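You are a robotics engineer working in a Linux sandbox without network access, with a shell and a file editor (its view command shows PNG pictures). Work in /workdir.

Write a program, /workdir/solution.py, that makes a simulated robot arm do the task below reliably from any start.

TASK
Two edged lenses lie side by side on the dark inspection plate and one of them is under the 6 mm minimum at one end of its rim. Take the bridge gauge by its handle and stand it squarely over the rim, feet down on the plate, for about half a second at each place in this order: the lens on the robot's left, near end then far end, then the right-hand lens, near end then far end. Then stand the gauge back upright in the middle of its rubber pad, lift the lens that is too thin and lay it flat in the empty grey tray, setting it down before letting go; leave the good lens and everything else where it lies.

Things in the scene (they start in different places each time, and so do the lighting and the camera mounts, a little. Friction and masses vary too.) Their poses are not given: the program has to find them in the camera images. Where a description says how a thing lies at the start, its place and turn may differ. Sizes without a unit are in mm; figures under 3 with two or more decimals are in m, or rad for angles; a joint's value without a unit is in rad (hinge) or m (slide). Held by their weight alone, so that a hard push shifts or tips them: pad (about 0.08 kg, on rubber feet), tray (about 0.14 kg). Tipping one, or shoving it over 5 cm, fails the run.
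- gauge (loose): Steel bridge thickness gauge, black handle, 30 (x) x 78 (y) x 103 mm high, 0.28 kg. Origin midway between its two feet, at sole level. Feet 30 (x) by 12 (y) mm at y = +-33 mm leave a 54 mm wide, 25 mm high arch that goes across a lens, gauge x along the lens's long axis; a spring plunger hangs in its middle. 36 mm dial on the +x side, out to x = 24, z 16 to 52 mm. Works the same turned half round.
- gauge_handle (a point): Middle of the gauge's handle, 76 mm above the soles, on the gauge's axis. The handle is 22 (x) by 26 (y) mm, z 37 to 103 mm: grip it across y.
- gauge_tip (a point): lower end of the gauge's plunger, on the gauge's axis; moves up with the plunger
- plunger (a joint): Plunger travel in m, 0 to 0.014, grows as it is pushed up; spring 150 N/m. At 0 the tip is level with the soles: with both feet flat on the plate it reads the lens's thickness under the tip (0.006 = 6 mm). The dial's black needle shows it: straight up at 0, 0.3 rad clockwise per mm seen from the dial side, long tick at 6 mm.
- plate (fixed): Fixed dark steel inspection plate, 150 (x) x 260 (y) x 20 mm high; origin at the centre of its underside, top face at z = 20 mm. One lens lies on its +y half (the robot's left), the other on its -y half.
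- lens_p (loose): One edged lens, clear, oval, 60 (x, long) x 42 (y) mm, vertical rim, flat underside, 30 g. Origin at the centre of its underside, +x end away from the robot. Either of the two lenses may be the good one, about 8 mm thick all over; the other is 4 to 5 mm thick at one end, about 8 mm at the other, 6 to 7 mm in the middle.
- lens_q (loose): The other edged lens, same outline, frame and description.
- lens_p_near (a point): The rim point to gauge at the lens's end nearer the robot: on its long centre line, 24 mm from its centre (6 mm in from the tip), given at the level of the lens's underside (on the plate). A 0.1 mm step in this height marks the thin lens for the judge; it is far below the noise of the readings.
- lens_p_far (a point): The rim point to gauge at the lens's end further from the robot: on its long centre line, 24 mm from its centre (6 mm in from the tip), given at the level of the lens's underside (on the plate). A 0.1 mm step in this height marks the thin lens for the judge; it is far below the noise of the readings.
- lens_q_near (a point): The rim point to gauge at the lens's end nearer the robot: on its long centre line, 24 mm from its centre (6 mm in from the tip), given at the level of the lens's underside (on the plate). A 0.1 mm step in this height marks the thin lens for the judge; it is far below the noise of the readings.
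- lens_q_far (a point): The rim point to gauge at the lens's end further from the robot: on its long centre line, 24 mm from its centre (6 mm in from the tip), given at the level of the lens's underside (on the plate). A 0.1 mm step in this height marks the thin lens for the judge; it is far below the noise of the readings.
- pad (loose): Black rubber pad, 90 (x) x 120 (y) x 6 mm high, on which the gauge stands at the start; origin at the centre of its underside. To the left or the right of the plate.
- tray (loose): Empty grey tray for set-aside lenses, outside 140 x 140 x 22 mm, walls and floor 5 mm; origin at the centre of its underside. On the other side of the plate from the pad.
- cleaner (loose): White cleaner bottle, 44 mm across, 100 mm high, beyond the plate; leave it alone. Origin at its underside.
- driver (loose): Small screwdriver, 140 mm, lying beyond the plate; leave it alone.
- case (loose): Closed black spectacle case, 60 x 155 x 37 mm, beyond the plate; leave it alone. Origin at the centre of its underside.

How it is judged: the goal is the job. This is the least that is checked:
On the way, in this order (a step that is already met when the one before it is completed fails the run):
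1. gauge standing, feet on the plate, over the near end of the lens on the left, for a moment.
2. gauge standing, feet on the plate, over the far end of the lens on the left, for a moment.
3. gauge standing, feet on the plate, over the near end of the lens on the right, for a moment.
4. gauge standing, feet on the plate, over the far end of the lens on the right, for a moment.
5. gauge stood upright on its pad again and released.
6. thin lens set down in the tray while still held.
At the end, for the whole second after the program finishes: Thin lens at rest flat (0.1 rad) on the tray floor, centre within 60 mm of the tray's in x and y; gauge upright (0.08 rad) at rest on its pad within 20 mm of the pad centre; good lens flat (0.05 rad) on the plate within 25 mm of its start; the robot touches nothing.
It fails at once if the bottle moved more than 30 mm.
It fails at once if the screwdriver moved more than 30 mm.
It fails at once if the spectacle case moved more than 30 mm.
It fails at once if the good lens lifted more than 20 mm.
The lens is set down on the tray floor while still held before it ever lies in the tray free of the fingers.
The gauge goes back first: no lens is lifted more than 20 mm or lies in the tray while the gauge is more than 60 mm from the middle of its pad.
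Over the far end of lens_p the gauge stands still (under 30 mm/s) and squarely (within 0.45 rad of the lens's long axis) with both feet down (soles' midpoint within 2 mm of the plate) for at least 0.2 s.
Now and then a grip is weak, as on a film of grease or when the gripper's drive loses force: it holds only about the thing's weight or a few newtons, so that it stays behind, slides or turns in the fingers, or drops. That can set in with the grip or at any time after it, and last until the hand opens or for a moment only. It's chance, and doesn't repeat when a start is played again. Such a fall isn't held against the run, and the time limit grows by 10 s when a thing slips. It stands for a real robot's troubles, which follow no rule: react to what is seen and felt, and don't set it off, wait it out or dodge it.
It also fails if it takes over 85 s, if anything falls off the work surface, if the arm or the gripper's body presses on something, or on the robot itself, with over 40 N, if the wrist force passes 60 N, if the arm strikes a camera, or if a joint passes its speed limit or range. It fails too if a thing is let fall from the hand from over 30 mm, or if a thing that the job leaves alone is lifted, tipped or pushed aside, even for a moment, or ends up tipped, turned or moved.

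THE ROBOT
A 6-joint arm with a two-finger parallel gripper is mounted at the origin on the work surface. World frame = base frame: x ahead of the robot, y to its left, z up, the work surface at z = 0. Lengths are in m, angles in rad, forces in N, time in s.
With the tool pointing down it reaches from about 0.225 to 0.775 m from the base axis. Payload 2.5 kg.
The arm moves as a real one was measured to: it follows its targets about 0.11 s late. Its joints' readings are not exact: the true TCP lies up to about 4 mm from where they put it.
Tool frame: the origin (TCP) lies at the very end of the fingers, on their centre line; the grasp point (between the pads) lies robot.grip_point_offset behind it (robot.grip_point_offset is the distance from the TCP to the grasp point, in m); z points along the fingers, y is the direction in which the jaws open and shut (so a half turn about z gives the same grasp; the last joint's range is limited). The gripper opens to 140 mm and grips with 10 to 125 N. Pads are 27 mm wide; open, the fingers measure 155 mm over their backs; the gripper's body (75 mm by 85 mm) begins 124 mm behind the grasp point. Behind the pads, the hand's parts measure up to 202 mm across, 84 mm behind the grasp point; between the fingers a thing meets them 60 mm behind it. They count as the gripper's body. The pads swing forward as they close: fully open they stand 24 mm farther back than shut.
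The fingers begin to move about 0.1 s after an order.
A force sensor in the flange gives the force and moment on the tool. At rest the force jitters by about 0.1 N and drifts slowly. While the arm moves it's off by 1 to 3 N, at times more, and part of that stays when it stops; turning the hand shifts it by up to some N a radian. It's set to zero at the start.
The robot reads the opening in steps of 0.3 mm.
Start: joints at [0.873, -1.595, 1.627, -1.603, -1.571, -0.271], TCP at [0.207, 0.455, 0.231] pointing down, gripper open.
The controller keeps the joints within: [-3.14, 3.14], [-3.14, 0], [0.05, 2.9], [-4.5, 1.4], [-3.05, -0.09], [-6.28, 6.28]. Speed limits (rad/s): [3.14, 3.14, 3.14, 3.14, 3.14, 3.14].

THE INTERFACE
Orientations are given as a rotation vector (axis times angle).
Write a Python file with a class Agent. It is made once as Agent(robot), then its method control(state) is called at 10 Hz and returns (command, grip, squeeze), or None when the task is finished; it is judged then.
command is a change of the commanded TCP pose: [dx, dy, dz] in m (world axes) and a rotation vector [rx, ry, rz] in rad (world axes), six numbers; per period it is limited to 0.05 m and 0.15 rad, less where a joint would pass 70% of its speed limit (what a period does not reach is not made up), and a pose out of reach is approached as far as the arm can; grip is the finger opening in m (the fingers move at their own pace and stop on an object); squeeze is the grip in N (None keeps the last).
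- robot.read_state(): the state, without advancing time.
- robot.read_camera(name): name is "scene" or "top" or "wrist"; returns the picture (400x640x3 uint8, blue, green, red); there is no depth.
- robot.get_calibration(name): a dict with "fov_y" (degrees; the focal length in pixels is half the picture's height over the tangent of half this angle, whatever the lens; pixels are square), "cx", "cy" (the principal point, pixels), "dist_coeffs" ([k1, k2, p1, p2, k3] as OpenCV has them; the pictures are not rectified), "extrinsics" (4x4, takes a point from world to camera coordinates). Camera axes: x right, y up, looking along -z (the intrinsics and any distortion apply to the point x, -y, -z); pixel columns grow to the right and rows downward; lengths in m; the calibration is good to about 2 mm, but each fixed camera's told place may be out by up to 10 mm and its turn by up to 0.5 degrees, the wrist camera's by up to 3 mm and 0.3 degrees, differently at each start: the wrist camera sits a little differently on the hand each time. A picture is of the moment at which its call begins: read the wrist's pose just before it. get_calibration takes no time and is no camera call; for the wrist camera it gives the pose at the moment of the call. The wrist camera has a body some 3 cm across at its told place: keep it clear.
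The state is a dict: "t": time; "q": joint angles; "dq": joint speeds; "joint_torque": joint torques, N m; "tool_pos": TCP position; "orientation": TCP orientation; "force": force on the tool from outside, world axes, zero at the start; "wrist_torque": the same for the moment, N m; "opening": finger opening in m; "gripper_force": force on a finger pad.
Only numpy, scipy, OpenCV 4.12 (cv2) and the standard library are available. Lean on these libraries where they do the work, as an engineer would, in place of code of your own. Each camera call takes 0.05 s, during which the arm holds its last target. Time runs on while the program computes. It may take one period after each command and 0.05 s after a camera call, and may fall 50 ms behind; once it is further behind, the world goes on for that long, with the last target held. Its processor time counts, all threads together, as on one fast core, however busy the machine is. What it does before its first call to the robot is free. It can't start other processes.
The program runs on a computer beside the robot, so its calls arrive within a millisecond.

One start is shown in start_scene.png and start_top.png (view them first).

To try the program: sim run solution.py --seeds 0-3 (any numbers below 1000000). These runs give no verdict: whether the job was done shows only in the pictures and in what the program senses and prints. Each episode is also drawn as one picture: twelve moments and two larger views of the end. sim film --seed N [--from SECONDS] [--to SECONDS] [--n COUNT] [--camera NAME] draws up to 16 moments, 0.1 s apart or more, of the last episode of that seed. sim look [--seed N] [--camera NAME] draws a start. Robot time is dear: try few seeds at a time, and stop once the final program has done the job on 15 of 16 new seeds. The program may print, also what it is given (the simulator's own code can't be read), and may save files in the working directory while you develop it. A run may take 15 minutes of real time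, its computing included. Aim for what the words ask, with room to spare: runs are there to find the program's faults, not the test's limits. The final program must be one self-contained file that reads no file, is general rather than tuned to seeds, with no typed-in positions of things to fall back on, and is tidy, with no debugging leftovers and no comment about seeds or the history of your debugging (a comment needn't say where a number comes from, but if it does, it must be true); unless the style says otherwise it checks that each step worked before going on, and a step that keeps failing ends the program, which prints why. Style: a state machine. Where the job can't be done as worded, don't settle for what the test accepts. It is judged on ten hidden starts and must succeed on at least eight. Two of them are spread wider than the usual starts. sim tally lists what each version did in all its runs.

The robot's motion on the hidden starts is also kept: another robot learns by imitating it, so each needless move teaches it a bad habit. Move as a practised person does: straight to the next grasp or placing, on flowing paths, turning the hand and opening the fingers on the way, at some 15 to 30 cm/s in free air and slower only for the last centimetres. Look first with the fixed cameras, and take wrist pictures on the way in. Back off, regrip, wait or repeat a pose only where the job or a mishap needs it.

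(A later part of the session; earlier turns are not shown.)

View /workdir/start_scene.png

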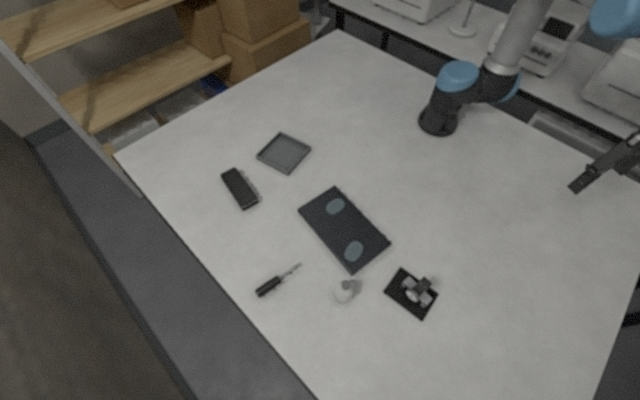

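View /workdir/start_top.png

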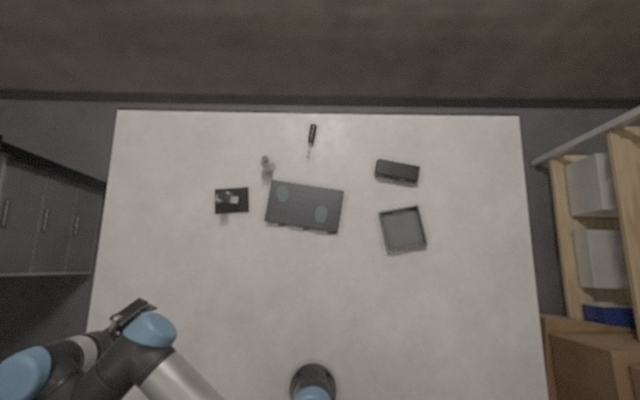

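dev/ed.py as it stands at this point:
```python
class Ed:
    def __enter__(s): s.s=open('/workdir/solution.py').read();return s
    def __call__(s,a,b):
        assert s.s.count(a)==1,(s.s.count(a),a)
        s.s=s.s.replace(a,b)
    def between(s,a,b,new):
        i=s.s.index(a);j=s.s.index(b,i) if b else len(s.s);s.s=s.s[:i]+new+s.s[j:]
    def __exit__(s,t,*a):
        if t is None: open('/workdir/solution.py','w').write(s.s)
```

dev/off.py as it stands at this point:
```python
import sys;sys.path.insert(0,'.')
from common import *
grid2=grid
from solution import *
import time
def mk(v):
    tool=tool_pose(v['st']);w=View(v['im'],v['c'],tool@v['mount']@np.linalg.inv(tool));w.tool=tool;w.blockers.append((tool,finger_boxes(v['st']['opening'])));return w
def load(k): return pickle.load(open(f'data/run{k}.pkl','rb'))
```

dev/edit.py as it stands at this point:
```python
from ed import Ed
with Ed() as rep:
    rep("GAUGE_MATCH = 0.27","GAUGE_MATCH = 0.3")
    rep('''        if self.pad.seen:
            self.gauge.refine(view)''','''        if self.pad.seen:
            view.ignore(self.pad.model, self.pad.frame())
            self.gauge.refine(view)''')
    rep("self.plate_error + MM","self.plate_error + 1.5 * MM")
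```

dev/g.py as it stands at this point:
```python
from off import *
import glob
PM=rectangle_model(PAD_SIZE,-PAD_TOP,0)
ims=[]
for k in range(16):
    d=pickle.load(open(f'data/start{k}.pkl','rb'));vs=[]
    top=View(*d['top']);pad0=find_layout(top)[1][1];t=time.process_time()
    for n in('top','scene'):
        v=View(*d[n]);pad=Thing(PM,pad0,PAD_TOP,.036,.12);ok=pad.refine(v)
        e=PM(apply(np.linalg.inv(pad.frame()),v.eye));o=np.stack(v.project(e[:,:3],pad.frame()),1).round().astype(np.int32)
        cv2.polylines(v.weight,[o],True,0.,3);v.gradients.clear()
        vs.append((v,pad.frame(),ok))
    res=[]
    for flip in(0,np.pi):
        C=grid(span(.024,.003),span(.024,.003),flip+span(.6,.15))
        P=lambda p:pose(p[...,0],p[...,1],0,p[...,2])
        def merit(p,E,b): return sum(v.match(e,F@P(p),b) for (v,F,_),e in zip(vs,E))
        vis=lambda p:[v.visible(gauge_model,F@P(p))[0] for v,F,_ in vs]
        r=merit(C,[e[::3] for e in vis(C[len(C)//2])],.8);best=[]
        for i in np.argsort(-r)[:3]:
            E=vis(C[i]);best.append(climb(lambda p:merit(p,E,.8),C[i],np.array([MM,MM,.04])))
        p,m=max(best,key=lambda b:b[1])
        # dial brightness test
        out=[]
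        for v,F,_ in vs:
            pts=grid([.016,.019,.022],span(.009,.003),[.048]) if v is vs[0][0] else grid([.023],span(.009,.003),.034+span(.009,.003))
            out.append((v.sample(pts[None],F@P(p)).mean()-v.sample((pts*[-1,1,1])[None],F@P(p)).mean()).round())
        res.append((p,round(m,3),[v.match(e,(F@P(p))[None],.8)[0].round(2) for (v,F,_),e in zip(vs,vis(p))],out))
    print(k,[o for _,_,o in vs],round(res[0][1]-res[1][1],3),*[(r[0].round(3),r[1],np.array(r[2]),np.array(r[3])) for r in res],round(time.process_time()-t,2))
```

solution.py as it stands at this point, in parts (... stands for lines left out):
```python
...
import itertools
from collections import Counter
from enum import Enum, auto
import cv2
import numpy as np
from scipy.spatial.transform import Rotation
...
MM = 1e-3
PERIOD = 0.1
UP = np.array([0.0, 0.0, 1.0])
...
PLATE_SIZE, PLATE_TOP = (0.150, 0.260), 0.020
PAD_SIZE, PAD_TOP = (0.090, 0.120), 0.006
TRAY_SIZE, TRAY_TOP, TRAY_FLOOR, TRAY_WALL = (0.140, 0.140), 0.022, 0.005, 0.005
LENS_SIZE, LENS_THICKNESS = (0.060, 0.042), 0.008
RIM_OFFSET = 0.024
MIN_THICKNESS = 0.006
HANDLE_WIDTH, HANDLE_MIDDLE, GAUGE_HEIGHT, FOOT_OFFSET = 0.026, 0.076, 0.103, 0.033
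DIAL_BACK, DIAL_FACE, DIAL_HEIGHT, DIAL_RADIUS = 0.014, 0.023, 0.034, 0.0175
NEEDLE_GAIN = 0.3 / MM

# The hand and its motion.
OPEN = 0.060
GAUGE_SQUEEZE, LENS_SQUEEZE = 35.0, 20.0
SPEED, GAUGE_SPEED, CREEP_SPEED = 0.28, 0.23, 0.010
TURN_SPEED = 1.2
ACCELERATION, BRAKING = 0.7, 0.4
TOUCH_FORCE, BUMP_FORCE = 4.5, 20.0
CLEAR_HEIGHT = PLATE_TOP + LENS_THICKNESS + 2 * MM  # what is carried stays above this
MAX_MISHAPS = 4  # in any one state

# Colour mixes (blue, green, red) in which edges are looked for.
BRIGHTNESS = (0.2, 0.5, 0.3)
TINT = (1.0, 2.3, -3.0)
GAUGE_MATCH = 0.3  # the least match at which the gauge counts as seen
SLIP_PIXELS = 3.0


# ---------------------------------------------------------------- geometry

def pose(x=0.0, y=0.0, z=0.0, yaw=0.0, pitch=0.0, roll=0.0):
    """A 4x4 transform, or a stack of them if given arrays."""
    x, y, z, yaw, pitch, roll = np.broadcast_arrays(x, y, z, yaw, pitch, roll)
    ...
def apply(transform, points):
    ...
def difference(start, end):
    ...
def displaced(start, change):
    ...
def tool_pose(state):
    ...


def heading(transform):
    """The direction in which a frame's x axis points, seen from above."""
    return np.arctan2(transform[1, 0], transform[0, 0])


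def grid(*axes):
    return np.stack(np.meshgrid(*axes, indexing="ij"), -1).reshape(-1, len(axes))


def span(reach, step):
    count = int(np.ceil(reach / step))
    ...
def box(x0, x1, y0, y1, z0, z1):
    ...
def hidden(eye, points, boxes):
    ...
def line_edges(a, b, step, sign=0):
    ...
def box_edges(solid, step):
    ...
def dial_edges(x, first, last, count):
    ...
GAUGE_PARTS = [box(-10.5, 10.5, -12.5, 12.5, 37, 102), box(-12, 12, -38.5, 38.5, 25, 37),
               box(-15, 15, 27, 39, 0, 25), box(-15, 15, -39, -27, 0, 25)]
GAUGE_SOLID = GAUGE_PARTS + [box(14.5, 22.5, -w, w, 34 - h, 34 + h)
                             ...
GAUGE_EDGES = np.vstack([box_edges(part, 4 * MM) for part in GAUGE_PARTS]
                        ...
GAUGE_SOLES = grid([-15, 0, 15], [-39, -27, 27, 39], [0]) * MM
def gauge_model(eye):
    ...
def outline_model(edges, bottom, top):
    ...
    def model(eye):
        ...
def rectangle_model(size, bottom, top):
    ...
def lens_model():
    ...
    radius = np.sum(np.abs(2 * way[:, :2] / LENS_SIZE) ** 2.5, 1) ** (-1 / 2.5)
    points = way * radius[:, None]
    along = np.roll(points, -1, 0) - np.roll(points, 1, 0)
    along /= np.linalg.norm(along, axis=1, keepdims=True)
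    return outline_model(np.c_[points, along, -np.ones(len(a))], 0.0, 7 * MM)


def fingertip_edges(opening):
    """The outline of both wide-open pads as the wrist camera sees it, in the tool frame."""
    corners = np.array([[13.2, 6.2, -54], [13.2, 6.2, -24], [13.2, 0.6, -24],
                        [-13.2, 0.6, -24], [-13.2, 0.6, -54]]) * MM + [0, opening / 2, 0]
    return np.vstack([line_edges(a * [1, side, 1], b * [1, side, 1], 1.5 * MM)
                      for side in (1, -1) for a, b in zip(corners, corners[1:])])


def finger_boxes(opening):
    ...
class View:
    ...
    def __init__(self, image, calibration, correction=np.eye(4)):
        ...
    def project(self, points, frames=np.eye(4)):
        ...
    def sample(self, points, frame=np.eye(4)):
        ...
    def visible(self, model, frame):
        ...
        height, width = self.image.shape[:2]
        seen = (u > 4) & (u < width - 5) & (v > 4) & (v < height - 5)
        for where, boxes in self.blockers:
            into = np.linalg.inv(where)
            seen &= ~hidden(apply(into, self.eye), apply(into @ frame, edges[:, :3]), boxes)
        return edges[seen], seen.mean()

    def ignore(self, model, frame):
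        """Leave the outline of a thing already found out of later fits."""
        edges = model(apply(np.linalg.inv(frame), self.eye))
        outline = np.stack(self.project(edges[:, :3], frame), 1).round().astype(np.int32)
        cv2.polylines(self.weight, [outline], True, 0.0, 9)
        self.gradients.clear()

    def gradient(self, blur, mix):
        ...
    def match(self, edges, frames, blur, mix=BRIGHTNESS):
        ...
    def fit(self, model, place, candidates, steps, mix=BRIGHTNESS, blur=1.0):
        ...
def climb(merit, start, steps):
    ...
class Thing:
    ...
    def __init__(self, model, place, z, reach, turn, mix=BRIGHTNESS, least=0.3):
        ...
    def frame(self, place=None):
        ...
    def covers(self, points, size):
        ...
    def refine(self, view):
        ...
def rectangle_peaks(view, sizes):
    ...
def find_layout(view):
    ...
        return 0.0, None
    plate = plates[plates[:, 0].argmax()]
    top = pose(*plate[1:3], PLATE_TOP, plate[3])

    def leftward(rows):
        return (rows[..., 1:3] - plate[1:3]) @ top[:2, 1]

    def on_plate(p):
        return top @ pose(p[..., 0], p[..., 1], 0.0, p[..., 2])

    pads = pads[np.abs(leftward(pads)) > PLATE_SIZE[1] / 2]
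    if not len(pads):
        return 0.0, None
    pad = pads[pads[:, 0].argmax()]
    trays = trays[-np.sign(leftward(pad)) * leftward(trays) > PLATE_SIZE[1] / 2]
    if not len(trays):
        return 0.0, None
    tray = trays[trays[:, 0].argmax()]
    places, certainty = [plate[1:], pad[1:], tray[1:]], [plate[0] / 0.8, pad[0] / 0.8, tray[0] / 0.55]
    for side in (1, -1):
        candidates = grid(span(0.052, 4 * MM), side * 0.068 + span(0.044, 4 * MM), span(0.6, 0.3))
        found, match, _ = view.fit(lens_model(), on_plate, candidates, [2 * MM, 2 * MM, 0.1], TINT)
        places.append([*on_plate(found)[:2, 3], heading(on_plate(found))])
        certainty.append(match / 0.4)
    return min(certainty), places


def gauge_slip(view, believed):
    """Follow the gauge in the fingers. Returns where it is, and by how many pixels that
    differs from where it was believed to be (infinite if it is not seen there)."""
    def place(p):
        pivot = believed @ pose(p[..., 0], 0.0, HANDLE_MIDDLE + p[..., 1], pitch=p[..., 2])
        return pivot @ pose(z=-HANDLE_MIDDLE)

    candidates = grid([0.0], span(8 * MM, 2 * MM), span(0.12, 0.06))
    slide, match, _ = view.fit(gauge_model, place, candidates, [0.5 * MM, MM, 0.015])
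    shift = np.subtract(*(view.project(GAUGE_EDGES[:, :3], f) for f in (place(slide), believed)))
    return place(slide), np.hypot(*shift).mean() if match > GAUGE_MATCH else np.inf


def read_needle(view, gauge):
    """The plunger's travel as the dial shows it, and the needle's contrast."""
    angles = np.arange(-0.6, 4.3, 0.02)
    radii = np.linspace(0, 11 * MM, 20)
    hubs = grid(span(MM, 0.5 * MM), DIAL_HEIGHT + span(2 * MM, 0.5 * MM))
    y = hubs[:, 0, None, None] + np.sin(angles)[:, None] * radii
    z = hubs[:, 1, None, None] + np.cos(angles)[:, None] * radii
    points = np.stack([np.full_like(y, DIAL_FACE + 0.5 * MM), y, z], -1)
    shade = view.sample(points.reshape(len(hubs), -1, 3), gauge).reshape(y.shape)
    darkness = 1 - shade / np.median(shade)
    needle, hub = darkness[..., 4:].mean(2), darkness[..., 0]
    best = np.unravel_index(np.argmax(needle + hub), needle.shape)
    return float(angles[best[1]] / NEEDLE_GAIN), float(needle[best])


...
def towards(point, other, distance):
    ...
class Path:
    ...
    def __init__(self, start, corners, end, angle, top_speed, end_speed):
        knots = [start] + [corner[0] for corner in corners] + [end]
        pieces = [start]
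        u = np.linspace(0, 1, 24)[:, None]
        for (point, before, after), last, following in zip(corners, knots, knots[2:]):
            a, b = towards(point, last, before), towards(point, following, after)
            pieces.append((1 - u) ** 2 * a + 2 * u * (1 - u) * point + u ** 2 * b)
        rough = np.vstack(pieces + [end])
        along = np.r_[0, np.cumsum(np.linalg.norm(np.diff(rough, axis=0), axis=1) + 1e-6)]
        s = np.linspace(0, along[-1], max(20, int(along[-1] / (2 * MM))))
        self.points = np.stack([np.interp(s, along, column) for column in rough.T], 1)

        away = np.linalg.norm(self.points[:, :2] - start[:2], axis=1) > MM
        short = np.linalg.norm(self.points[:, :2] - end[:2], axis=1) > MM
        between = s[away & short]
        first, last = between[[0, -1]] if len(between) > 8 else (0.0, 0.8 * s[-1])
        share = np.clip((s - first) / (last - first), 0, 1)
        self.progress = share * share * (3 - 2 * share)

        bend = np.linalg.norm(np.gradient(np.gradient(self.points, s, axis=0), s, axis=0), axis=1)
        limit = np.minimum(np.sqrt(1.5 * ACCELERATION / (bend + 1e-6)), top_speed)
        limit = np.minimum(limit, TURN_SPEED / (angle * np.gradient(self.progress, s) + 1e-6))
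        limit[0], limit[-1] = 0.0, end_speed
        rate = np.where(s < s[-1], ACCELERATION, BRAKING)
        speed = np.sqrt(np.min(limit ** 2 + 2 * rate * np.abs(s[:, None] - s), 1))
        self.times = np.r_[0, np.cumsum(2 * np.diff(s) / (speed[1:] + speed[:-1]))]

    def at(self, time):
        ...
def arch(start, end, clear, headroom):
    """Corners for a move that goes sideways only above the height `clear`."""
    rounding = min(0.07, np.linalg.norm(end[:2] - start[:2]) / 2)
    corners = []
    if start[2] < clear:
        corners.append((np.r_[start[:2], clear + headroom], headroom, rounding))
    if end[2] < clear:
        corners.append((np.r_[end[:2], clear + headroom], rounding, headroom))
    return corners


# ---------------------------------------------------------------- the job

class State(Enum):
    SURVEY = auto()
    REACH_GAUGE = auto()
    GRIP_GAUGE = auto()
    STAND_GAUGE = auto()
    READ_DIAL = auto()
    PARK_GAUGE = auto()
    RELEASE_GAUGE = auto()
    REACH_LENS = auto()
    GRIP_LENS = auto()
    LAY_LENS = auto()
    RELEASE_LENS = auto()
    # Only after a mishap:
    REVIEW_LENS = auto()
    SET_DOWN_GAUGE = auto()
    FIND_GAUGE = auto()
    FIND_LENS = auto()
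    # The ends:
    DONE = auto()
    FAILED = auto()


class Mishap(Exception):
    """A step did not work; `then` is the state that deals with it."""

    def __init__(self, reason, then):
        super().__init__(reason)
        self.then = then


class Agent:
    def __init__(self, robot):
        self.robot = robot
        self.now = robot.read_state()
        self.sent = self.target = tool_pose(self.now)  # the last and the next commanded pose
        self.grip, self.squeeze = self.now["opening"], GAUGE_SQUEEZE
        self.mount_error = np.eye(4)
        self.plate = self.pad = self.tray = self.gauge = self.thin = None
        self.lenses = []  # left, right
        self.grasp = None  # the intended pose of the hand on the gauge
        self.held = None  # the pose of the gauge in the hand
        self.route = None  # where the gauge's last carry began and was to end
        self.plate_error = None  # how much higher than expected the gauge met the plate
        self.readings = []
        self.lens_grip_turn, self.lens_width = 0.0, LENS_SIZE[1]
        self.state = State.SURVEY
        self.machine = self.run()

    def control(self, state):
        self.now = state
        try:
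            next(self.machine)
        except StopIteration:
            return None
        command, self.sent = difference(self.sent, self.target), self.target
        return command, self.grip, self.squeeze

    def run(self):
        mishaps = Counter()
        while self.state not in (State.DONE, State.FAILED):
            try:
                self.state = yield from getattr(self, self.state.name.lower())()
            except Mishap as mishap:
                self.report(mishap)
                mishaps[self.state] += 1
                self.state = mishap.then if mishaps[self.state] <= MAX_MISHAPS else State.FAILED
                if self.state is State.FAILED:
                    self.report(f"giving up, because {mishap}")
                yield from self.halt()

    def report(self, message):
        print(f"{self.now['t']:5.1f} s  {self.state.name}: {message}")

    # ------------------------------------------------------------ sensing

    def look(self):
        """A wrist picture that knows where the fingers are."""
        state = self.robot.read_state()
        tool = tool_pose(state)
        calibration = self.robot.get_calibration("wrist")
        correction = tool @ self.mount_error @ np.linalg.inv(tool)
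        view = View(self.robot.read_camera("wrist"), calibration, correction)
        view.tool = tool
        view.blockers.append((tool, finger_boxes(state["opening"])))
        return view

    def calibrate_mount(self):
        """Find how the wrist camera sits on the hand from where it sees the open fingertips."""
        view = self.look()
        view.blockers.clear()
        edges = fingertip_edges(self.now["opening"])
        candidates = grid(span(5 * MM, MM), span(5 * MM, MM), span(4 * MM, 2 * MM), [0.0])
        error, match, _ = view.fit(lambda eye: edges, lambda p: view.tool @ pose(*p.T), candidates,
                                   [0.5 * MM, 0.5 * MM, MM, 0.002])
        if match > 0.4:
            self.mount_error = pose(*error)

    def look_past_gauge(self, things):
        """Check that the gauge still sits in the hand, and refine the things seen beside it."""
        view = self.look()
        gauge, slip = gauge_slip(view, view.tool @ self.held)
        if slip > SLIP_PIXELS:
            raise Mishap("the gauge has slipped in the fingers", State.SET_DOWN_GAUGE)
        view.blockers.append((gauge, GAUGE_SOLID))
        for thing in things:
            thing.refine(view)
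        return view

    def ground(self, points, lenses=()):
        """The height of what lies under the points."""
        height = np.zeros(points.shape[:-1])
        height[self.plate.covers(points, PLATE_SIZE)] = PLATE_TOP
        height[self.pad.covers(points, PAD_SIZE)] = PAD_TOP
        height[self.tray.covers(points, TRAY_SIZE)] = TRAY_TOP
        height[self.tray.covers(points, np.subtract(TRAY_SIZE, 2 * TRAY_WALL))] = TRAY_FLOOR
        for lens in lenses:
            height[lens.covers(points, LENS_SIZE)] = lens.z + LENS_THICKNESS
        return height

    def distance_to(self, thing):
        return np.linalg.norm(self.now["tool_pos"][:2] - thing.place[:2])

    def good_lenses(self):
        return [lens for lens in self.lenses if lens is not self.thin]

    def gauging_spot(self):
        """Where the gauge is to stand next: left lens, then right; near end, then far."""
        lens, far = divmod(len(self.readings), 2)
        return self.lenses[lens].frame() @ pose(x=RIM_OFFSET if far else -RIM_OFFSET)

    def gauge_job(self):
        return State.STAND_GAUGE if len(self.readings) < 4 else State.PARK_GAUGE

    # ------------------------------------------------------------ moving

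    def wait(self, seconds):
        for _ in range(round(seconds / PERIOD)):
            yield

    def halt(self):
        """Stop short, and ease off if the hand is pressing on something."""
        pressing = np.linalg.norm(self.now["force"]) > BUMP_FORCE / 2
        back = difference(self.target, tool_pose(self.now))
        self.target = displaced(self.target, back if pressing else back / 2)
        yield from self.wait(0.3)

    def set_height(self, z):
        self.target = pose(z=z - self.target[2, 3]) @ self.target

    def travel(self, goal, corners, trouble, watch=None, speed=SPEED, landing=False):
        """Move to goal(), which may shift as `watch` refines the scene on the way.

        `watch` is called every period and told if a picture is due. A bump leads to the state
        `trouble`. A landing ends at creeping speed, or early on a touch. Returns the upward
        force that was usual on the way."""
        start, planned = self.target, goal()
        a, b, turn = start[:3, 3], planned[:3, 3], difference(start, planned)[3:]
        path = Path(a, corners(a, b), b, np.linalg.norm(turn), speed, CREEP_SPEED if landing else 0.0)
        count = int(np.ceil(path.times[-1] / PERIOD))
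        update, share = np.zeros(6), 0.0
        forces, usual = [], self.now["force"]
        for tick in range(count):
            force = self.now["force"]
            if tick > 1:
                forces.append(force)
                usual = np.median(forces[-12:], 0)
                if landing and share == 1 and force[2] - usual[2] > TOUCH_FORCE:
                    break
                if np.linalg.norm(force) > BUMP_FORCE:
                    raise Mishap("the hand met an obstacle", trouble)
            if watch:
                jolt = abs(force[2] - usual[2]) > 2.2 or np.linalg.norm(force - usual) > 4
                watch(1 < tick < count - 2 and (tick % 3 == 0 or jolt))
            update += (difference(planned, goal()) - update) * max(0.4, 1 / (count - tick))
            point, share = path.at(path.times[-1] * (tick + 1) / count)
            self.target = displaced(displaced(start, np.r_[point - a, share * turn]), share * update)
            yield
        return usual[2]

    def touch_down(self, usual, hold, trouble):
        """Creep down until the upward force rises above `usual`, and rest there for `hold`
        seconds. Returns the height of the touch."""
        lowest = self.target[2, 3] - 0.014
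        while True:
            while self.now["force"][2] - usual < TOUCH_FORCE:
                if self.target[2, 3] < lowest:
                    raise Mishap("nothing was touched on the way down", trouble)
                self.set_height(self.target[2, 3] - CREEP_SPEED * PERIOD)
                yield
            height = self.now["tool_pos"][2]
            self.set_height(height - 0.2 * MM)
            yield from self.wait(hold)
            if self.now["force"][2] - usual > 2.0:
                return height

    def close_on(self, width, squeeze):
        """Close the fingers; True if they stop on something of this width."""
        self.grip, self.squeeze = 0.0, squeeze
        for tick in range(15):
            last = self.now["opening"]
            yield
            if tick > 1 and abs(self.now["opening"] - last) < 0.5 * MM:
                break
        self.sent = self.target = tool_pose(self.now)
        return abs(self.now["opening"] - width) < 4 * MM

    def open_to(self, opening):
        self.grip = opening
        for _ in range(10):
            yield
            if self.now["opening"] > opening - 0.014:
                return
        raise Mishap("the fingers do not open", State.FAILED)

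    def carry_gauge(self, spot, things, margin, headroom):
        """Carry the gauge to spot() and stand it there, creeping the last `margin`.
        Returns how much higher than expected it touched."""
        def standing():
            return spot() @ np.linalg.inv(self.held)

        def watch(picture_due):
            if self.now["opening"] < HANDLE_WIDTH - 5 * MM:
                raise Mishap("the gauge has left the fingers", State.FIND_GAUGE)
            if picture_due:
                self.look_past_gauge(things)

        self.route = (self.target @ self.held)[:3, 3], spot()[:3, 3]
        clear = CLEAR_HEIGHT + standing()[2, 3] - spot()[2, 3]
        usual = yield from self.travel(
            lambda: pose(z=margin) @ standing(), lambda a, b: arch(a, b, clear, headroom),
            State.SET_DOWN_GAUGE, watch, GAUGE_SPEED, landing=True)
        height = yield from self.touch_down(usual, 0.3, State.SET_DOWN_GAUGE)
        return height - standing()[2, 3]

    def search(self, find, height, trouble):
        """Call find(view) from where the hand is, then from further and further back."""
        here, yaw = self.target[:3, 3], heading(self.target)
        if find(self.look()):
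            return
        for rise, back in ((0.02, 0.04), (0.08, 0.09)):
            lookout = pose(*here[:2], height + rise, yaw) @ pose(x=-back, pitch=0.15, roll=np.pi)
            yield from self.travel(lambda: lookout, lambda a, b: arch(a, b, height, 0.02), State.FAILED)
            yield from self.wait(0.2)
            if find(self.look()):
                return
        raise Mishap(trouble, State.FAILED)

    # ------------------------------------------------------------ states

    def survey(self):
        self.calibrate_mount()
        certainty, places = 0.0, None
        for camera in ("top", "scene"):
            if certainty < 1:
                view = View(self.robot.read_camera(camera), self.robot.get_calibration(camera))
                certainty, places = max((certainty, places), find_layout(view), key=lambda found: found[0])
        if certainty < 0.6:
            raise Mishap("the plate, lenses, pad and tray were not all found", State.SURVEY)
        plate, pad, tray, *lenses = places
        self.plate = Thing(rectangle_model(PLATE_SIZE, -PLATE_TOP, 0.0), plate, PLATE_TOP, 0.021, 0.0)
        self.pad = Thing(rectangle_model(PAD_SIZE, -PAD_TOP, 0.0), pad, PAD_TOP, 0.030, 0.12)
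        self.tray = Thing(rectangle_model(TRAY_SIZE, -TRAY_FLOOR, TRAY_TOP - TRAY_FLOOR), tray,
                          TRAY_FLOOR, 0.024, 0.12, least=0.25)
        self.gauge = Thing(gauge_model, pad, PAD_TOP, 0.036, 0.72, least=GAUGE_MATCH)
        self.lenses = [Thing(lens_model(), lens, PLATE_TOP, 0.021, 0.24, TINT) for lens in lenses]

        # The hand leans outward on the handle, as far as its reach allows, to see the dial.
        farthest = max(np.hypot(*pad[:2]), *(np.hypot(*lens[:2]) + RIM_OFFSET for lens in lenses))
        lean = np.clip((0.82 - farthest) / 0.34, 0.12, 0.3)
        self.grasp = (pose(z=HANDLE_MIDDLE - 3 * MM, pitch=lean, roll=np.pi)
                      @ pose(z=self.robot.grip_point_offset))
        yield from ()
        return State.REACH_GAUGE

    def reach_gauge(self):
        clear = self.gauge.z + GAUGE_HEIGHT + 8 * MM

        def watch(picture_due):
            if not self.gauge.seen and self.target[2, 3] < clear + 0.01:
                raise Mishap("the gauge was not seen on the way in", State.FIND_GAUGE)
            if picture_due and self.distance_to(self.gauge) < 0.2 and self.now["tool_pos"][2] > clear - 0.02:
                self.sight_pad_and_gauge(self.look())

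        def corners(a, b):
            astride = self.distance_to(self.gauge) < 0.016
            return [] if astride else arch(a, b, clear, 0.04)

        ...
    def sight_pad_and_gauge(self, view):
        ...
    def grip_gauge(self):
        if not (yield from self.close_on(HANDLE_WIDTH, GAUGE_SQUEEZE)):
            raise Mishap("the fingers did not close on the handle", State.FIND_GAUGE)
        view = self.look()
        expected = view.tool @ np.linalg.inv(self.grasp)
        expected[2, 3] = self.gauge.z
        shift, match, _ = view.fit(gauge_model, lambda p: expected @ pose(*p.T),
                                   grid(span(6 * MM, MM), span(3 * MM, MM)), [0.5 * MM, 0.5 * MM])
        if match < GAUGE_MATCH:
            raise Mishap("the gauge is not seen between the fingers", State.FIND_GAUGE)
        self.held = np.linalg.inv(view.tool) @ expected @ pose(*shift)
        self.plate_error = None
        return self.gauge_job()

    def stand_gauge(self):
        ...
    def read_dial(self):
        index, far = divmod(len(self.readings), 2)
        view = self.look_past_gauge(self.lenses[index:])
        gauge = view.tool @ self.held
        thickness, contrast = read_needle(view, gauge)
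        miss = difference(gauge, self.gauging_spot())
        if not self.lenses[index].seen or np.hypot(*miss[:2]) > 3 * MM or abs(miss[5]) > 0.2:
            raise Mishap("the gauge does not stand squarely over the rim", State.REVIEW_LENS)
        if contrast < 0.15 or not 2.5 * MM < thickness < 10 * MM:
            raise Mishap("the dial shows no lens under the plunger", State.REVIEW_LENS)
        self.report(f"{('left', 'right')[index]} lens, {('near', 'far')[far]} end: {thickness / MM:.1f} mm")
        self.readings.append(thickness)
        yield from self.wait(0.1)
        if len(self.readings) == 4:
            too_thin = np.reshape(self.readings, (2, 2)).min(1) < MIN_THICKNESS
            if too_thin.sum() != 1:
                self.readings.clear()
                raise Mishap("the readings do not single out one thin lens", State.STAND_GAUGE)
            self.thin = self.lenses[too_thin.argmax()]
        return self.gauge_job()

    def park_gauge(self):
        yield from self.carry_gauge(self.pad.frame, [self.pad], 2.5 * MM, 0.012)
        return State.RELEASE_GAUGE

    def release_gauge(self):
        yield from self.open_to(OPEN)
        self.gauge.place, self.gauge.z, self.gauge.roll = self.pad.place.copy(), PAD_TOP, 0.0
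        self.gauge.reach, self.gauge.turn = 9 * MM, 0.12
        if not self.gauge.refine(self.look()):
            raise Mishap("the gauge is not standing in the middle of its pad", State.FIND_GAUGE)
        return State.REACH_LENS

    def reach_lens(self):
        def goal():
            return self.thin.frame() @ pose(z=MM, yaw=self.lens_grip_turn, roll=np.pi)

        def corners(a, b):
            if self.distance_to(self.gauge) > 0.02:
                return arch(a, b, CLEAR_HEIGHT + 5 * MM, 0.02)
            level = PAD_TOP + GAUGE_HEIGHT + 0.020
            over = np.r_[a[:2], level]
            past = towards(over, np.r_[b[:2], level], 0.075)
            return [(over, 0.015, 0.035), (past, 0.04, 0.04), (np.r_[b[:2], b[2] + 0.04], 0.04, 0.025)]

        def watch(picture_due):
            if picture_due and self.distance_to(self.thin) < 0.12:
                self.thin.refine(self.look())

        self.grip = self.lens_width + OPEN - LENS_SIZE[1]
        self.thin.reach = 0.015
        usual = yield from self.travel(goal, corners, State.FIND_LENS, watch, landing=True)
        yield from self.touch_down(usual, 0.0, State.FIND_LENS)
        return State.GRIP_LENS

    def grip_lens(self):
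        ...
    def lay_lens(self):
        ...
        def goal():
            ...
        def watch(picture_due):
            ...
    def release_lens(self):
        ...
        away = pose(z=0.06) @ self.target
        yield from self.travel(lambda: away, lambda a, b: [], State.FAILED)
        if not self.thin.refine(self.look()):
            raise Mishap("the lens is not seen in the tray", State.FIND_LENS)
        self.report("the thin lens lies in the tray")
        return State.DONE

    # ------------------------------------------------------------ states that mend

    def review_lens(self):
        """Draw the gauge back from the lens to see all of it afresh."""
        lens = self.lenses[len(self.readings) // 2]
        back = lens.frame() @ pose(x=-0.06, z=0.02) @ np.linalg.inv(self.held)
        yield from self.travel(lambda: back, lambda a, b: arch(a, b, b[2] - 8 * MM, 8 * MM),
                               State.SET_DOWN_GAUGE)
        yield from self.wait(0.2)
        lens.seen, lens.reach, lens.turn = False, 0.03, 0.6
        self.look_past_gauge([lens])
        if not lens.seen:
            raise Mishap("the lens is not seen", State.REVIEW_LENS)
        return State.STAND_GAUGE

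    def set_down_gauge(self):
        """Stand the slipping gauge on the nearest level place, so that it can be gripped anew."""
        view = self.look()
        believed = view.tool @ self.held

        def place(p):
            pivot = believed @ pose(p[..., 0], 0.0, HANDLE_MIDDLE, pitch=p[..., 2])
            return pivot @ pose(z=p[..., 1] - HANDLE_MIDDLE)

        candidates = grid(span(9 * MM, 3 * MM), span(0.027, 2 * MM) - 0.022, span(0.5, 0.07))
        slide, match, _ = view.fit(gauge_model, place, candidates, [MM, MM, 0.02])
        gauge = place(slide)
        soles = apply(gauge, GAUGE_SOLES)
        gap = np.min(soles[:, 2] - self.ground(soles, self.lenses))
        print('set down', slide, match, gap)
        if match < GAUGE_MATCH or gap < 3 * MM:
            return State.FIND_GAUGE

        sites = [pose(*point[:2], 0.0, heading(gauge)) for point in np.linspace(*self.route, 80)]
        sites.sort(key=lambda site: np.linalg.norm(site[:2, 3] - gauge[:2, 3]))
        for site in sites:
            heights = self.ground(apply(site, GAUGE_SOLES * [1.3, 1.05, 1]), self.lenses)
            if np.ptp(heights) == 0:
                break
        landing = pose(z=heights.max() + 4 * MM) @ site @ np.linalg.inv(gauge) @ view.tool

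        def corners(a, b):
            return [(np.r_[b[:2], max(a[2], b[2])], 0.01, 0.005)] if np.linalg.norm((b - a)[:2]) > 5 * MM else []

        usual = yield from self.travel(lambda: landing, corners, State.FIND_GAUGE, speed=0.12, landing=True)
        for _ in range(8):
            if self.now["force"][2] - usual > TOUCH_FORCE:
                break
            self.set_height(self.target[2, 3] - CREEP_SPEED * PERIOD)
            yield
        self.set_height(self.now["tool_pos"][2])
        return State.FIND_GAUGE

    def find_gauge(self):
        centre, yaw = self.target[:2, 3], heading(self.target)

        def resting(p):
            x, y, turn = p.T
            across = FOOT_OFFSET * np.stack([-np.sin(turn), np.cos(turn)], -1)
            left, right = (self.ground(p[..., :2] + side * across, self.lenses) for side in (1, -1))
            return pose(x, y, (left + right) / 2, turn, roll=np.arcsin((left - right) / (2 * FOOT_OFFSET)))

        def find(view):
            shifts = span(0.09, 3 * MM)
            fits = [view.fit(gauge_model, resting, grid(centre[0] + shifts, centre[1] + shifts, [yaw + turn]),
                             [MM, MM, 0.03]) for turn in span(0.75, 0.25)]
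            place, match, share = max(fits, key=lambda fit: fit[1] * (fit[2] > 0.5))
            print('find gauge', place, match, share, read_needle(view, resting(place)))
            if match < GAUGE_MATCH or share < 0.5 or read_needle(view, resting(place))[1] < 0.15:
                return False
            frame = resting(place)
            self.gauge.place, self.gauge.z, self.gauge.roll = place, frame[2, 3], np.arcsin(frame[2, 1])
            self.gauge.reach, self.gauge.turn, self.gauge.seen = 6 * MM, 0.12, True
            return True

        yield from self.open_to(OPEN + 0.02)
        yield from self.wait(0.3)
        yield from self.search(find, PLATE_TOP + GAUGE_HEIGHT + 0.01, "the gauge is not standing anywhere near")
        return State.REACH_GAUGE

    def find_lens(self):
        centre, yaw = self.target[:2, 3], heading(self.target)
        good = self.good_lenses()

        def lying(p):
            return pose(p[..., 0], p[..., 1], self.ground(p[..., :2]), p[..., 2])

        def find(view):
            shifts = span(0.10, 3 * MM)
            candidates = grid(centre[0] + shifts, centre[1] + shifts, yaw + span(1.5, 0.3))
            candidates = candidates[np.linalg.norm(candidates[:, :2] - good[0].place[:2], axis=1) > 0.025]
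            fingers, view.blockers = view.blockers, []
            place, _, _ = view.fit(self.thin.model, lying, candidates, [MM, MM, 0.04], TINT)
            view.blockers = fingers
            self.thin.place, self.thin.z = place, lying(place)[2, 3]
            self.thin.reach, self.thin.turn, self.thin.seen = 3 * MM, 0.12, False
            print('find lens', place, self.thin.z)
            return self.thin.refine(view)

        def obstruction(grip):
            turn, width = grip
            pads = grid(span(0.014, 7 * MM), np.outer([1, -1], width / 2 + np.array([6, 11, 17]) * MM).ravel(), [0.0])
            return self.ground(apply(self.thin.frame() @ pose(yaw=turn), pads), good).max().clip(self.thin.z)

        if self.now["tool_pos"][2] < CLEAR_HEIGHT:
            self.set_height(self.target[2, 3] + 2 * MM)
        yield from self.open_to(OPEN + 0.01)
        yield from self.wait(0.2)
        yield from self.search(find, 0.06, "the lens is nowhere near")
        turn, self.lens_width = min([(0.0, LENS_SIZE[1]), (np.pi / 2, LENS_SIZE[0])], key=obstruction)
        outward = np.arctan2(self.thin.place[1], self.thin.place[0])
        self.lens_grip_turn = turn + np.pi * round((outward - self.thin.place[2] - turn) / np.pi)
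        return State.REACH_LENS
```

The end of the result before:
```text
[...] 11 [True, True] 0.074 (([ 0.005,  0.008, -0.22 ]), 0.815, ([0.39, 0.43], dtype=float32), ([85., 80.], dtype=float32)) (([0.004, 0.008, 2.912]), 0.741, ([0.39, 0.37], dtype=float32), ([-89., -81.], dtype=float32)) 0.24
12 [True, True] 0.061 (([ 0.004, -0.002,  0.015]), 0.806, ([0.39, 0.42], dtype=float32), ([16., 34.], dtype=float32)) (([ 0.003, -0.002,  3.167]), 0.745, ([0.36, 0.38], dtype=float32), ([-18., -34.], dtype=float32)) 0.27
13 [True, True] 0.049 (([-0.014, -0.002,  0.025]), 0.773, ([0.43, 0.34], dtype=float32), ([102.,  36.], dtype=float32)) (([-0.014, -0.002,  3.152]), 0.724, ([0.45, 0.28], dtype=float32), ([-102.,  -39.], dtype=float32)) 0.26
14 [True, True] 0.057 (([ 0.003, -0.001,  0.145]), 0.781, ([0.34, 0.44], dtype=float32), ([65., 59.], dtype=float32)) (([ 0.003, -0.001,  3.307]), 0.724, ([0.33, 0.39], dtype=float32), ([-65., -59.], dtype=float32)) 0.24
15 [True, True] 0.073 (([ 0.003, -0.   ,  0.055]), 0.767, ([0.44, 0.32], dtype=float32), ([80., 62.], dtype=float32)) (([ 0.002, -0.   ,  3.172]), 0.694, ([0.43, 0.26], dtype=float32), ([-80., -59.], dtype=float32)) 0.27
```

```bash
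cd /workdir; cat > dev/edit.py <<'E'
from ed import Ed
with Ed() as rep:
    rep("TURN_SPEED = 1.2\n","TURN_SPEED, WRIST_RANGE = 1.35, 5.0\n")
    rep("SLIP_PIXELS = 3.0\n","SLIP_SLIDE, SLIP_TURN = 3 * MM, 0.045  # of the gauge in the fingers\n")
    rep("MAX_MISHAPS = 4","LOOKOUT_HEIGHT = PLATE_TOP + GAUGE_HEIGHT + 0.010  # the fingers pass over everything\nMAX_MISHAPS = 4")
    rep("def ignore(self, model, frame):","def ignore(self, model, frame, width):")
    rep("True, 0.0, 9)","True, 0.0, width)")
    rep('''def fingertip_edges(''','''PLATE_MODEL = rectangle_model(PLATE_SIZE, -PLATE_TOP, 0.0)
PAD_MODEL = rectangle_model(PAD_SIZE, -PAD_TOP, 0.0)
TRAY_MODEL = rectangle_model(TRAY_SIZE, -TRAY_FLOOR, TRAY_TOP - TRAY_FLOOR)
LENS_MODEL = lens_model()


def fingertip_edges(''')
    rep("view.fit(lens_model(), on_plate","view.fit(LENS_MODEL, on_plate")
    rep('''def grid(*axes):''','''def level(places):
    """Frames for places (x, y, yaw) in a level plane."""
    return pose(places[..., 0], places[..., 1], 0.0, places[..., 2])


def grid(*axes):''')
    rep('''    def on_plate(p):
        return top @ pose(p[..., 0], p[..., 1], 0.0, p[..., 2])
''','''    def on_plate(places):
        return top @ level(places)
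''')
    rep.between("def gauge_slip(","def read_needle(",'''def find_gauge_on_pad(views, pad):
    """The gauge's place (x, y, yaw) in the pad's frame, from the fixed cameras together."""
    sights = []
    for view in views:
        own_pad = Thing(PAD_MODEL, pad, PAD_TOP, 0.036, 0.12)
        if own_pad.refine(view):
            view.ignore(PAD_MODEL, own_pad.frame(), 3)
            sights.append((view, own_pad.frame()))
    if not sights:
        return np.zeros(3)

    def merit(places, near, stride):
        return sum(view.match(view.visible(gauge_model, frame @ level(near))[0][::stride],
                              frame @ level(places), 0.8) for view, frame in sights)

    candidates = grid(span(0.027, 3 * MM), span(0.027, 3 * MM), span(0.9, 0.15))
    start = candidates[merit(candidates, np.zeros(3), 3).argmax()]
    place, _ = climb(lambda places: merit(places, start, 1), start, [MM, MM, 0.04])

    # The outline is nearly the same turned half round, but the dial's side is the brighter.
    dial = np.vstack([grid(0.019 + span(3 * MM, 3 * MM), span(9 * MM, 3 * MM), [0.048]),
                      grid([DIAL_FACE], span(9 * MM, 3 * MM), DIAL_HEIGHT + span(3 * MM, 3 * MM))])
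    ahead, behind = sum(view.sample(np.stack([dial, dial * [-1, 1, 1]]), frame @ level(place))
                        for view, frame in sights).mean(1)
    return place + [0, 0, np.pi * (behind > ahead)]


def follow_gauge(view, believed):
    """Where the gauge hangs in the fingers (None if it is not seen), and if it has slipped."""
    def place(slips):
        pivot = believed @ pose(z=HANDLE_MIDDLE, pitch=slips[..., 1])
        return pivot @ pose(z=slips[..., 0] - HANDLE_MIDDLE)

    candidates = grid(np.arange(-25, 4) * 2 * MM, span(0.48, 0.06))
    slip, match, _ = view.fit(gauge_model, place, candidates, [0.7 * MM, 0.015])
    if match < 0.75 * GAUGE_MATCH:
        return None, True
    unmoved = view.match(view.visible(gauge_model, believed)[0], believed[None], 1.0)[0]
    moved = abs(slip[0]) > SLIP_SLIDE or abs(slip[1]) > SLIP_TURN
    if moved and match < unmoved + 0.04:
        return believed, False
    return place(slip), moved


''')
    rep.between("        away = np.linalg.norm(self.points","        limit[0], limit[-1]",'''        def upright(a, b):
            return np.linalg.norm((a - b)[:2]) < 1e-6

        first = along[1] if corners and upright(start, knots[1]) else 0.0
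        last = along[-2] if corners and upright(end, knots[-2]) else s[-1]
        share = (s - first) / (last - first + 1e-9)
        turning = np.clip(np.minimum(share, 1 - share) / 0.2, 1e-9, 1)
        self.progress = np.cumsum(turning) / np.sum(turning)
        self.progress[s >= last] = 1.0

        bend = np.linalg.norm(np.gradient(np.gradient(self.points, s, axis=0), s, axis=0), axis=1)
        limit = np.minimum(np.sqrt(1.5 * ACCELERATION / (bend + 1e-6)), top_speed)
        turn_limit = TURN_SPEED / (angle * np.gradient(self.progress, s).max() + 1e-6)
        limit = np.where((s > first) & (s < last), np.minimum(limit, turn_limit), limit)
''')
    rep('''        gauge, slip = gauge_slip(view, view.tool @ self.held)
        if slip > SLIP_PIXELS:''','''        gauge, slipped = follow_gauge(view, view.tool @ self.held)
        if slipped:''')
    rep('''            thing.refine(view)
        return view
''','''            thing.refine(view)
        return view, gauge
''')
    rep('''    def gauging_spot(self):''','''    def aligned(self, frame):
        """The frame, or the same turned half round, whichever points more like the hand."""
        return frame if frame[:2, 0] @ self.target[:2, 0] > 0 else frame @ pose(yaw=np.pi)

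    def weak_grip(self):
        return self.now["gripper_force"] < 0.5 * self.squeeze

    def gauging_spot(self):''')
    rep("        return self.lenses[lens].frame() @ pose(x=RIM_OFFSET if far else -RIM_OFFSET)",
        "        return self.lenses[lens].frame() @ pose(x=RIM_OFFSET if far else -RIM_OFFSET) @ self.facing")
    rep("        self.route = None ","        self.facing = None  # a half turn if the dial faces the robot\n        self.route = None ")
    rep("back if pressing else back / 2","back * (1.0 if pressing else 0.35)")
    rep('''        path = Path(a, corners''','''        if abs(self.now["q"][5] - turn[2]) > WRIST_RANGE and abs(turn[2]) > 1:
            turn *= 1 - 2 * np.pi / np.linalg.norm(turn)
        path = Path(a, corners''')
    rep('''                raise Mishap("the gauge has left the fingers", State.FIND_GAUGE)
''','''                raise Mishap("the gauge has left the fingers", State.FIND_GAUGE)
            if self.weak_grip():
                raise Mishap("the grip on the gauge has gone weak", State.SET_DOWN_GAUGE)
''')
    rep.between("    def search(self","    # ------------------------------------------------------------ states\n",'''    def search(self, find, failure):
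        """Call find(view) from where the hand is, then from higher up and further back."""
        here, yaw = self.target[:3, 3], heading(self.target)
        if find(self.look()):
            return
        for rise, back in ((0.02, 0.02), (0.08, 0.06)):
            lookout = pose(*here[:2], LOOKOUT_HEIGHT + rise, yaw) @ pose(x=-back, pitch=0.2, roll=np.pi)
            yield from self.travel(lambda: lookout, lambda a, b: arch(a, b, LOOKOUT_HEIGHT, 0.02), State.FAILED)
            yield from self.wait(0.2)
            if find(self.look()):
                return
        raise Mishap(failure, State.FAILED)

''')
    rep.between("        certainty, places = 0.0, None","        # The hand leans",'''        views = [View(self.robot.read_camera(name), self.robot.get_calibration(name))
                 for name in ("top", "scene")]
        certainty, places = find_layout(views[0])
        if certainty < 1:
            certainty, places = max((certainty, places), find_layout(views[1]), key=lambda found: found[0])
        if certainty < 0.6:
            raise Mishap("the plate, lenses, pad and tray were not all found", State.SURVEY)
        plate, pad, tray, *lenses = places
        gauge = level(pad) @ level(find_gauge_on_pad(views, pad))
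        self.plate = Thing(PLATE_MODEL, plate, PLATE_TOP, 0.021, 0.0)
        self.pad = Thing(PAD_MODEL, pad, PAD_TOP, 0.030, 0.12)
        self.tray = Thing(TRAY_MODEL, tray, TRAY_FLOOR, 0.024, 0.12, least=0.25)
        self.gauge = Thing(gauge_model, [*gauge[:2, 3], heading(gauge)], PAD_TOP, 0.030, 0.6, least=GAUGE_MATCH)
        self.lenses = [Thing(LENS_MODEL, lens, PLATE_TOP, 0.021, 0.24, TINT) for lens in lenses]

''')
    rep("# The hand leans outward on the handle, as far as its reach allows, to see the dial.","# The hand leans to the dial's side, as far as its reach allows, for its camera to read it.")
    rep('''            astride = self.distance_to(self.gauge) < 0.016
''','''            turn = difference(self.target, self.gauge.frame() @ self.grasp)[3:]
            astride = self.distance_to(self.gauge) < 0.016 and np.linalg.norm(turn) < 0.5 and a[2] < clear
''')
    rep("view.ignore(self.pad.model, self.pad.frame())","view.ignore(PAD_MODEL, self.pad.frame(), 9)")
    rep.between("        if match < GAUGE_MATCH:\n            raise Mishap(\"the gauge is not seen between","        if not self.lenses[index].seen",'''        gauge = expected @ pose(*shift)
        zero, contrast = read_needle(view, gauge)
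        if match < GAUGE_MATCH or contrast < NEEDLE_CONTRAST:
            raise Mishap("the gauge and its dial are not seen between the fingers", State.FIND_GAUGE)
        self.held = np.linalg.inv(view.tool) @ gauge
        self.facing = pose(yaw=np.pi * (gauge[0, 0] < 0))
        self.plate_error = None
        return self.gauge_job()

    def stand_gauge(self):
        index, far = divmod(len(self.readings), 2)
        margin = 2.5 * MM if self.plate_error is None else self.plate_error + 1.5 * MM
        things = self.lenses[index:] + ([] if self.plate.seen else [self.plate])
        self.plate_error = yield from self.carry_gauge(self.gauging_spot, things, margin, 0.007 if far else 0.012)
        return State.READ_DIAL

    def read_dial(self):
        index, far = divmod(len(self.readings), 2)
        view, gauge = self.look_past_gauge(self.lenses[index:])
        thickness, contrast = read_needle(view, gauge)
        miss = difference(view.tool @ self.held, self.gauging_spot())
'''.replace("zero, contrast","_, contrast"))
    rep("if contrast < 0.15 or","if contrast < NEEDLE_CONTRAST or")
    rep("SLIP_SLIDE, SLIP_TURN =","NEEDLE_CONTRAST = 0.15\nSLIP_SLIDE, SLIP_TURN =")
    rep("self.carry_gauge(self.pad.frame, [self.pad]","self.carry_gauge(lambda: self.pad.frame() @ self.facing, [self.pad]")
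    rep("        self.gauge.place, self.gauge.z, self.gauge.roll = self.pad.place.copy(), PAD_TOP, 0.0\n",
        "        self.gauge.place = np.r_[self.pad.place[:2], heading(self.target)]\n        self.gauge.z, self.gauge.roll = PAD_TOP, 0.0\n")
    rep.between("    def reach_lens(self):","        def watch(picture_due):\n            if picture_due and self.distance_to(self.thin)",'''    def reach_lens(self):
        frame = self.thin.frame()
        turn = np.linalg.inv(frame) @ self.aligned(frame @ pose(yaw=self.lens_grip_turn))

        def goal():
            return self.thin.frame() @ turn @ pose(z=MM, roll=np.pi)

        def corners(a, b):
            if self.distance_to(self.gauge) > 0.02:
                return arch(a, b, CLEAR_HEIGHT + 5 * MM, max(0.02, a[2] - CLEAR_HEIGHT - 0.02))
            # Up off the gauge's handle, and level until both fingers are past it.
            over = np.r_[a[:2], PAD_TOP + GAUGE_HEIGHT + 0.020]
            past = towards(over, np.r_[b[:2], over[2]], 0.075)
            return [(over, 0.015, 0.035), (past, 0.04, 0.04), (np.r_[b[:2], b[2] + 0.04], 0.04, 0.025)]

''')
    rep("back = lens.frame() @ pose(x=-0.06, z=0.02) @ np","back = lens.frame() @ self.facing @ pose(x=-0.05, z=0.02) @ np")
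    rep("        lens.seen, lens.reach, lens.turn = False, 0.03, 0.6\n","        lens.seen, lens.reach, lens.turn, self.plate_error = False, 0.03, 0.6, None\n")
    rep.between("    def set_down_gauge(self):","    def find_gauge(self):",'''    def set_down_gauge(self):
        """Stand the slipping gauge on the nearest level place, so that it can be gripped anew."""
        view = self.look()
        gauge, slipped = follow_gauge(view, view.tool @ self.held)
        if gauge is None:
            return State.FIND_GAUGE
        soles = apply(gauge, GAUGE_SOLES)
        if np.min(soles[:, 2] - self.ground(soles, self.lenses)) < 3 * MM:
            return State.FIND_GAUGE
        if not slipped and not self.weak_grip():
            return self.gauge_job()

        def cost(site):
            under_feet = self.ground(apply(site, GAUGE_SOLES * [1.3, 1.05, 1]), self.lenses)
            on_lens = any(lens.covers(site[:3, 3], LENS_SIZE) for lens in self.lenses)
            return np.linalg.norm(site[:2, 3] - gauge[:2, 3]) + 0.03 * on_lens + (np.ptp(under_feet) > 0)

        site = min((pose(*point[:2], 0.0, heading(gauge)) for point in np.linspace(*self.route, 80)), key=cost)
        site[2, 3] = self.ground(apply(site, GAUGE_SOLES), self.lenses).max()
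        landing = pose(z=3 * MM) @ site @ np.linalg.inv(gauge) @ view.tool
        usual = yield from self.travel(
            lambda: landing, lambda a, b: [(np.r_[b[:2], max(a[2], b[2])], 0.01, 0.005)],
            State.FIND_GAUGE, speed=0.15, landing=True)
        # A weak grip builds up no more force than the gauge's weight, and perhaps none.
        for _ in range(12):
            if self.now["force"][2] - usual > 2.5:
                break
            self.set_height(self.target[2, 3] - CREEP_SPEED * PERIOD)
            yield
        self.set_height(self.now["tool_pos"][2])
        return State.FIND_GAUGE

''')
    rep('''for turn in span(0.75, 0.25)]
''','''for turn in span(0.75, 0.25)]
            best = max(fits, key=lambda fit: fit[1] * (fit[2] > 0.5))[0]
            fits.append(view.fit(gauge_model, resting, best + grid(span(6 * MM, 3 * MM), [0.0], [np.pi]),
                                 [MM, MM, 0.03]))
''')
    rep(" or share < 0.5 or read_needle(view, resting(place))[1] < 0.15:"," or share < 0.5:")
    rep('self.search(find, PLATE_TOP + GAUGE_HEIGHT + 0.01, "the','self.search(find, "the')
    rep('self.search(find, 0.06, "the','self.search(find, "the')
    rep.between("        turn, self.lens_width = min(","        return State.REACH_LENS",'''        self.lens_grip_turn, self.lens_width = min([(0.0, LENS_SIZE[1]), (np.pi / 2, LENS_SIZE[0])],
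                                                   key=obstruction)
''')
E
python3 dev/edit.py; cat > dev/g.py <<'E'
from off import *
for k in range(16):
    d=pickle.load(open(f'data/start{k}.pkl','rb'));vs=[View(*d[n]) for n in('top','scene')];pad=find_layout(vs[0])[1][1];t=time.process_time()
    print(k,find_gauge_on_pad(vs,pad),round(time.process_time()-t,2),end='; ')
import solution
for k in (1,2,4,5,6,7):
    L,V=load(k);out=[];t=time.process_time()
    for v in V:
        if v['state'] in('STAND_GAUGE','READ_DIAL','PARK_GAUGE','SET_DOWN_GAUGE'):
            w=mk(v);b=w.tool@v['held'];g,s=follow_gauge(w,b);D=np.linalg.inv(b)@g
            pv=apply(D,np.array([0,0,.076]))[2]-.076
            out.append([pv*1e3,D[0,2],s,w.match(w.visible(gauge_model,g)[0],g[None],1.)[0]])
            if v['state']=='READ_DIAL': print(np.round(np.array(read_needle(w,g))*[1e3,1],2),end='')
    o=np.array(out);print('\n',k,o[o[:,2]==0].min(0),o[o[:,2]==0].max(0),o[o[:,2]==1],(time.process_time()-t)/len(o))
E
python3 dev/g.py
```

```text
0 [-0.007   0.0018  0.055 ] 0.24; 1 [ 0.0147 -0.0048 -0.09  ] 0.22; 2 [-0.0003  0.0053 -0.06  ] 0.23; 3 [-0.0076 -0.0029  2.9416] 0.24; 4 [ 0.0035  0.0016 -0.01  ] 0.24; 5 [-0.0041  0.0036  0.085 ] 0.24; 6 [-0.0038  0.0021 -0.24  ] 0.24; 7 [-0.0031 -0.0035  0.05  ] 0.21; 8 [-0.0049 -0.0021 -0.275 ] 0.24; 9 [-0.0008  0.0009  3.6716] 0.25; 10 [-0.0056  0.001  -0.08  ] 0.24; 11 [ 0.005   0.0074 -0.21  ] 0.25; 12 [ 0.0036 -0.0025  0.015 ] 0.23; 13 [-0.014 -0.002  0.025] 0.23; 14 [ 0.0035 -0.0008  0.145 ] 0.24; 15 [ 0.0026 -0.0003  0.055 ] 0.24; [7.13 0.38][4.2 0.3][7.53 0.43][7.73 0.43]
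 1 [-2.1245 -0.      0.      0.3838] [-0.2     0.0262  0.      0.5388] [] 0.07312969109523804
[7.53 0.45][3.8  0.36][7.53 0.4 ][7.6  0.42]
 2 [-2.4113  0.0056  0.      0.3897] [-0.4375  0.0319  0.      0.559 ] [] 0.06094089919047617
[7.87 0.46][7.87 0.42][7.27 0.5 ][3.67 0.44]
 4 [-1.8868 -0.      0.      0.3997] [0.4375 0.0262 0.     0.5233] [] 0.0553353756923077
[7.73 0.43][7.67 0.44][7.33 0.45][4.27 0.31]
 5 [-1.8368  0.      0.      0.3315] [-0.325   0.03    0.      0.5568] [[-4.5742  0.0187  1.      0.4959]
 [-4.749   0.0206  1.      0.4862]] 0.054606782624999996
[7.33 0.38][4.27 0.3 ][7.53 0.38][7.6  0.37]
 6 [-1.837  -0.      0.      0.3694] [0.     0.0262 0.     0.5066] [[-3.8367  0.0206  1.      0.5196]
 [-3.4745  0.0169  1.      0.4104]
 [-3.6242  0.0206  1.      0.498 ]
 [-4.1481  0.03    1.      0.4347]
 [-4.0609  0.0281  1.      0.4619]
 [-3.9736  0.0262  1.      0.5331]
 [-4.3231  0.03    1.      0.4824]
 [-4.6723  0.0337  1.      0.4261]
 [-4.2356  0.03    1.      0.4643]
 [-3.537   0.0169  1.      0.491 ]
 [-3.974   0.0225  1.      0.5219]
 [-4.0613  0.0244  1.      0.4761]
 [-4.236   0.0262  1.      0.4645]
 [-3.6242  0.0206  1.      0.4465]
 [-3.6244  0.0187  1.      0.4977]] 0.052635621960000094
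[7.67 0.48][7.8  0.46][7.47 0.46][4.07 0.38]
 7 [-1.7122  0.0075  0.      0.4288] [0.0375 0.0262 0.     0.5204] [] 0.05360064600000003
```

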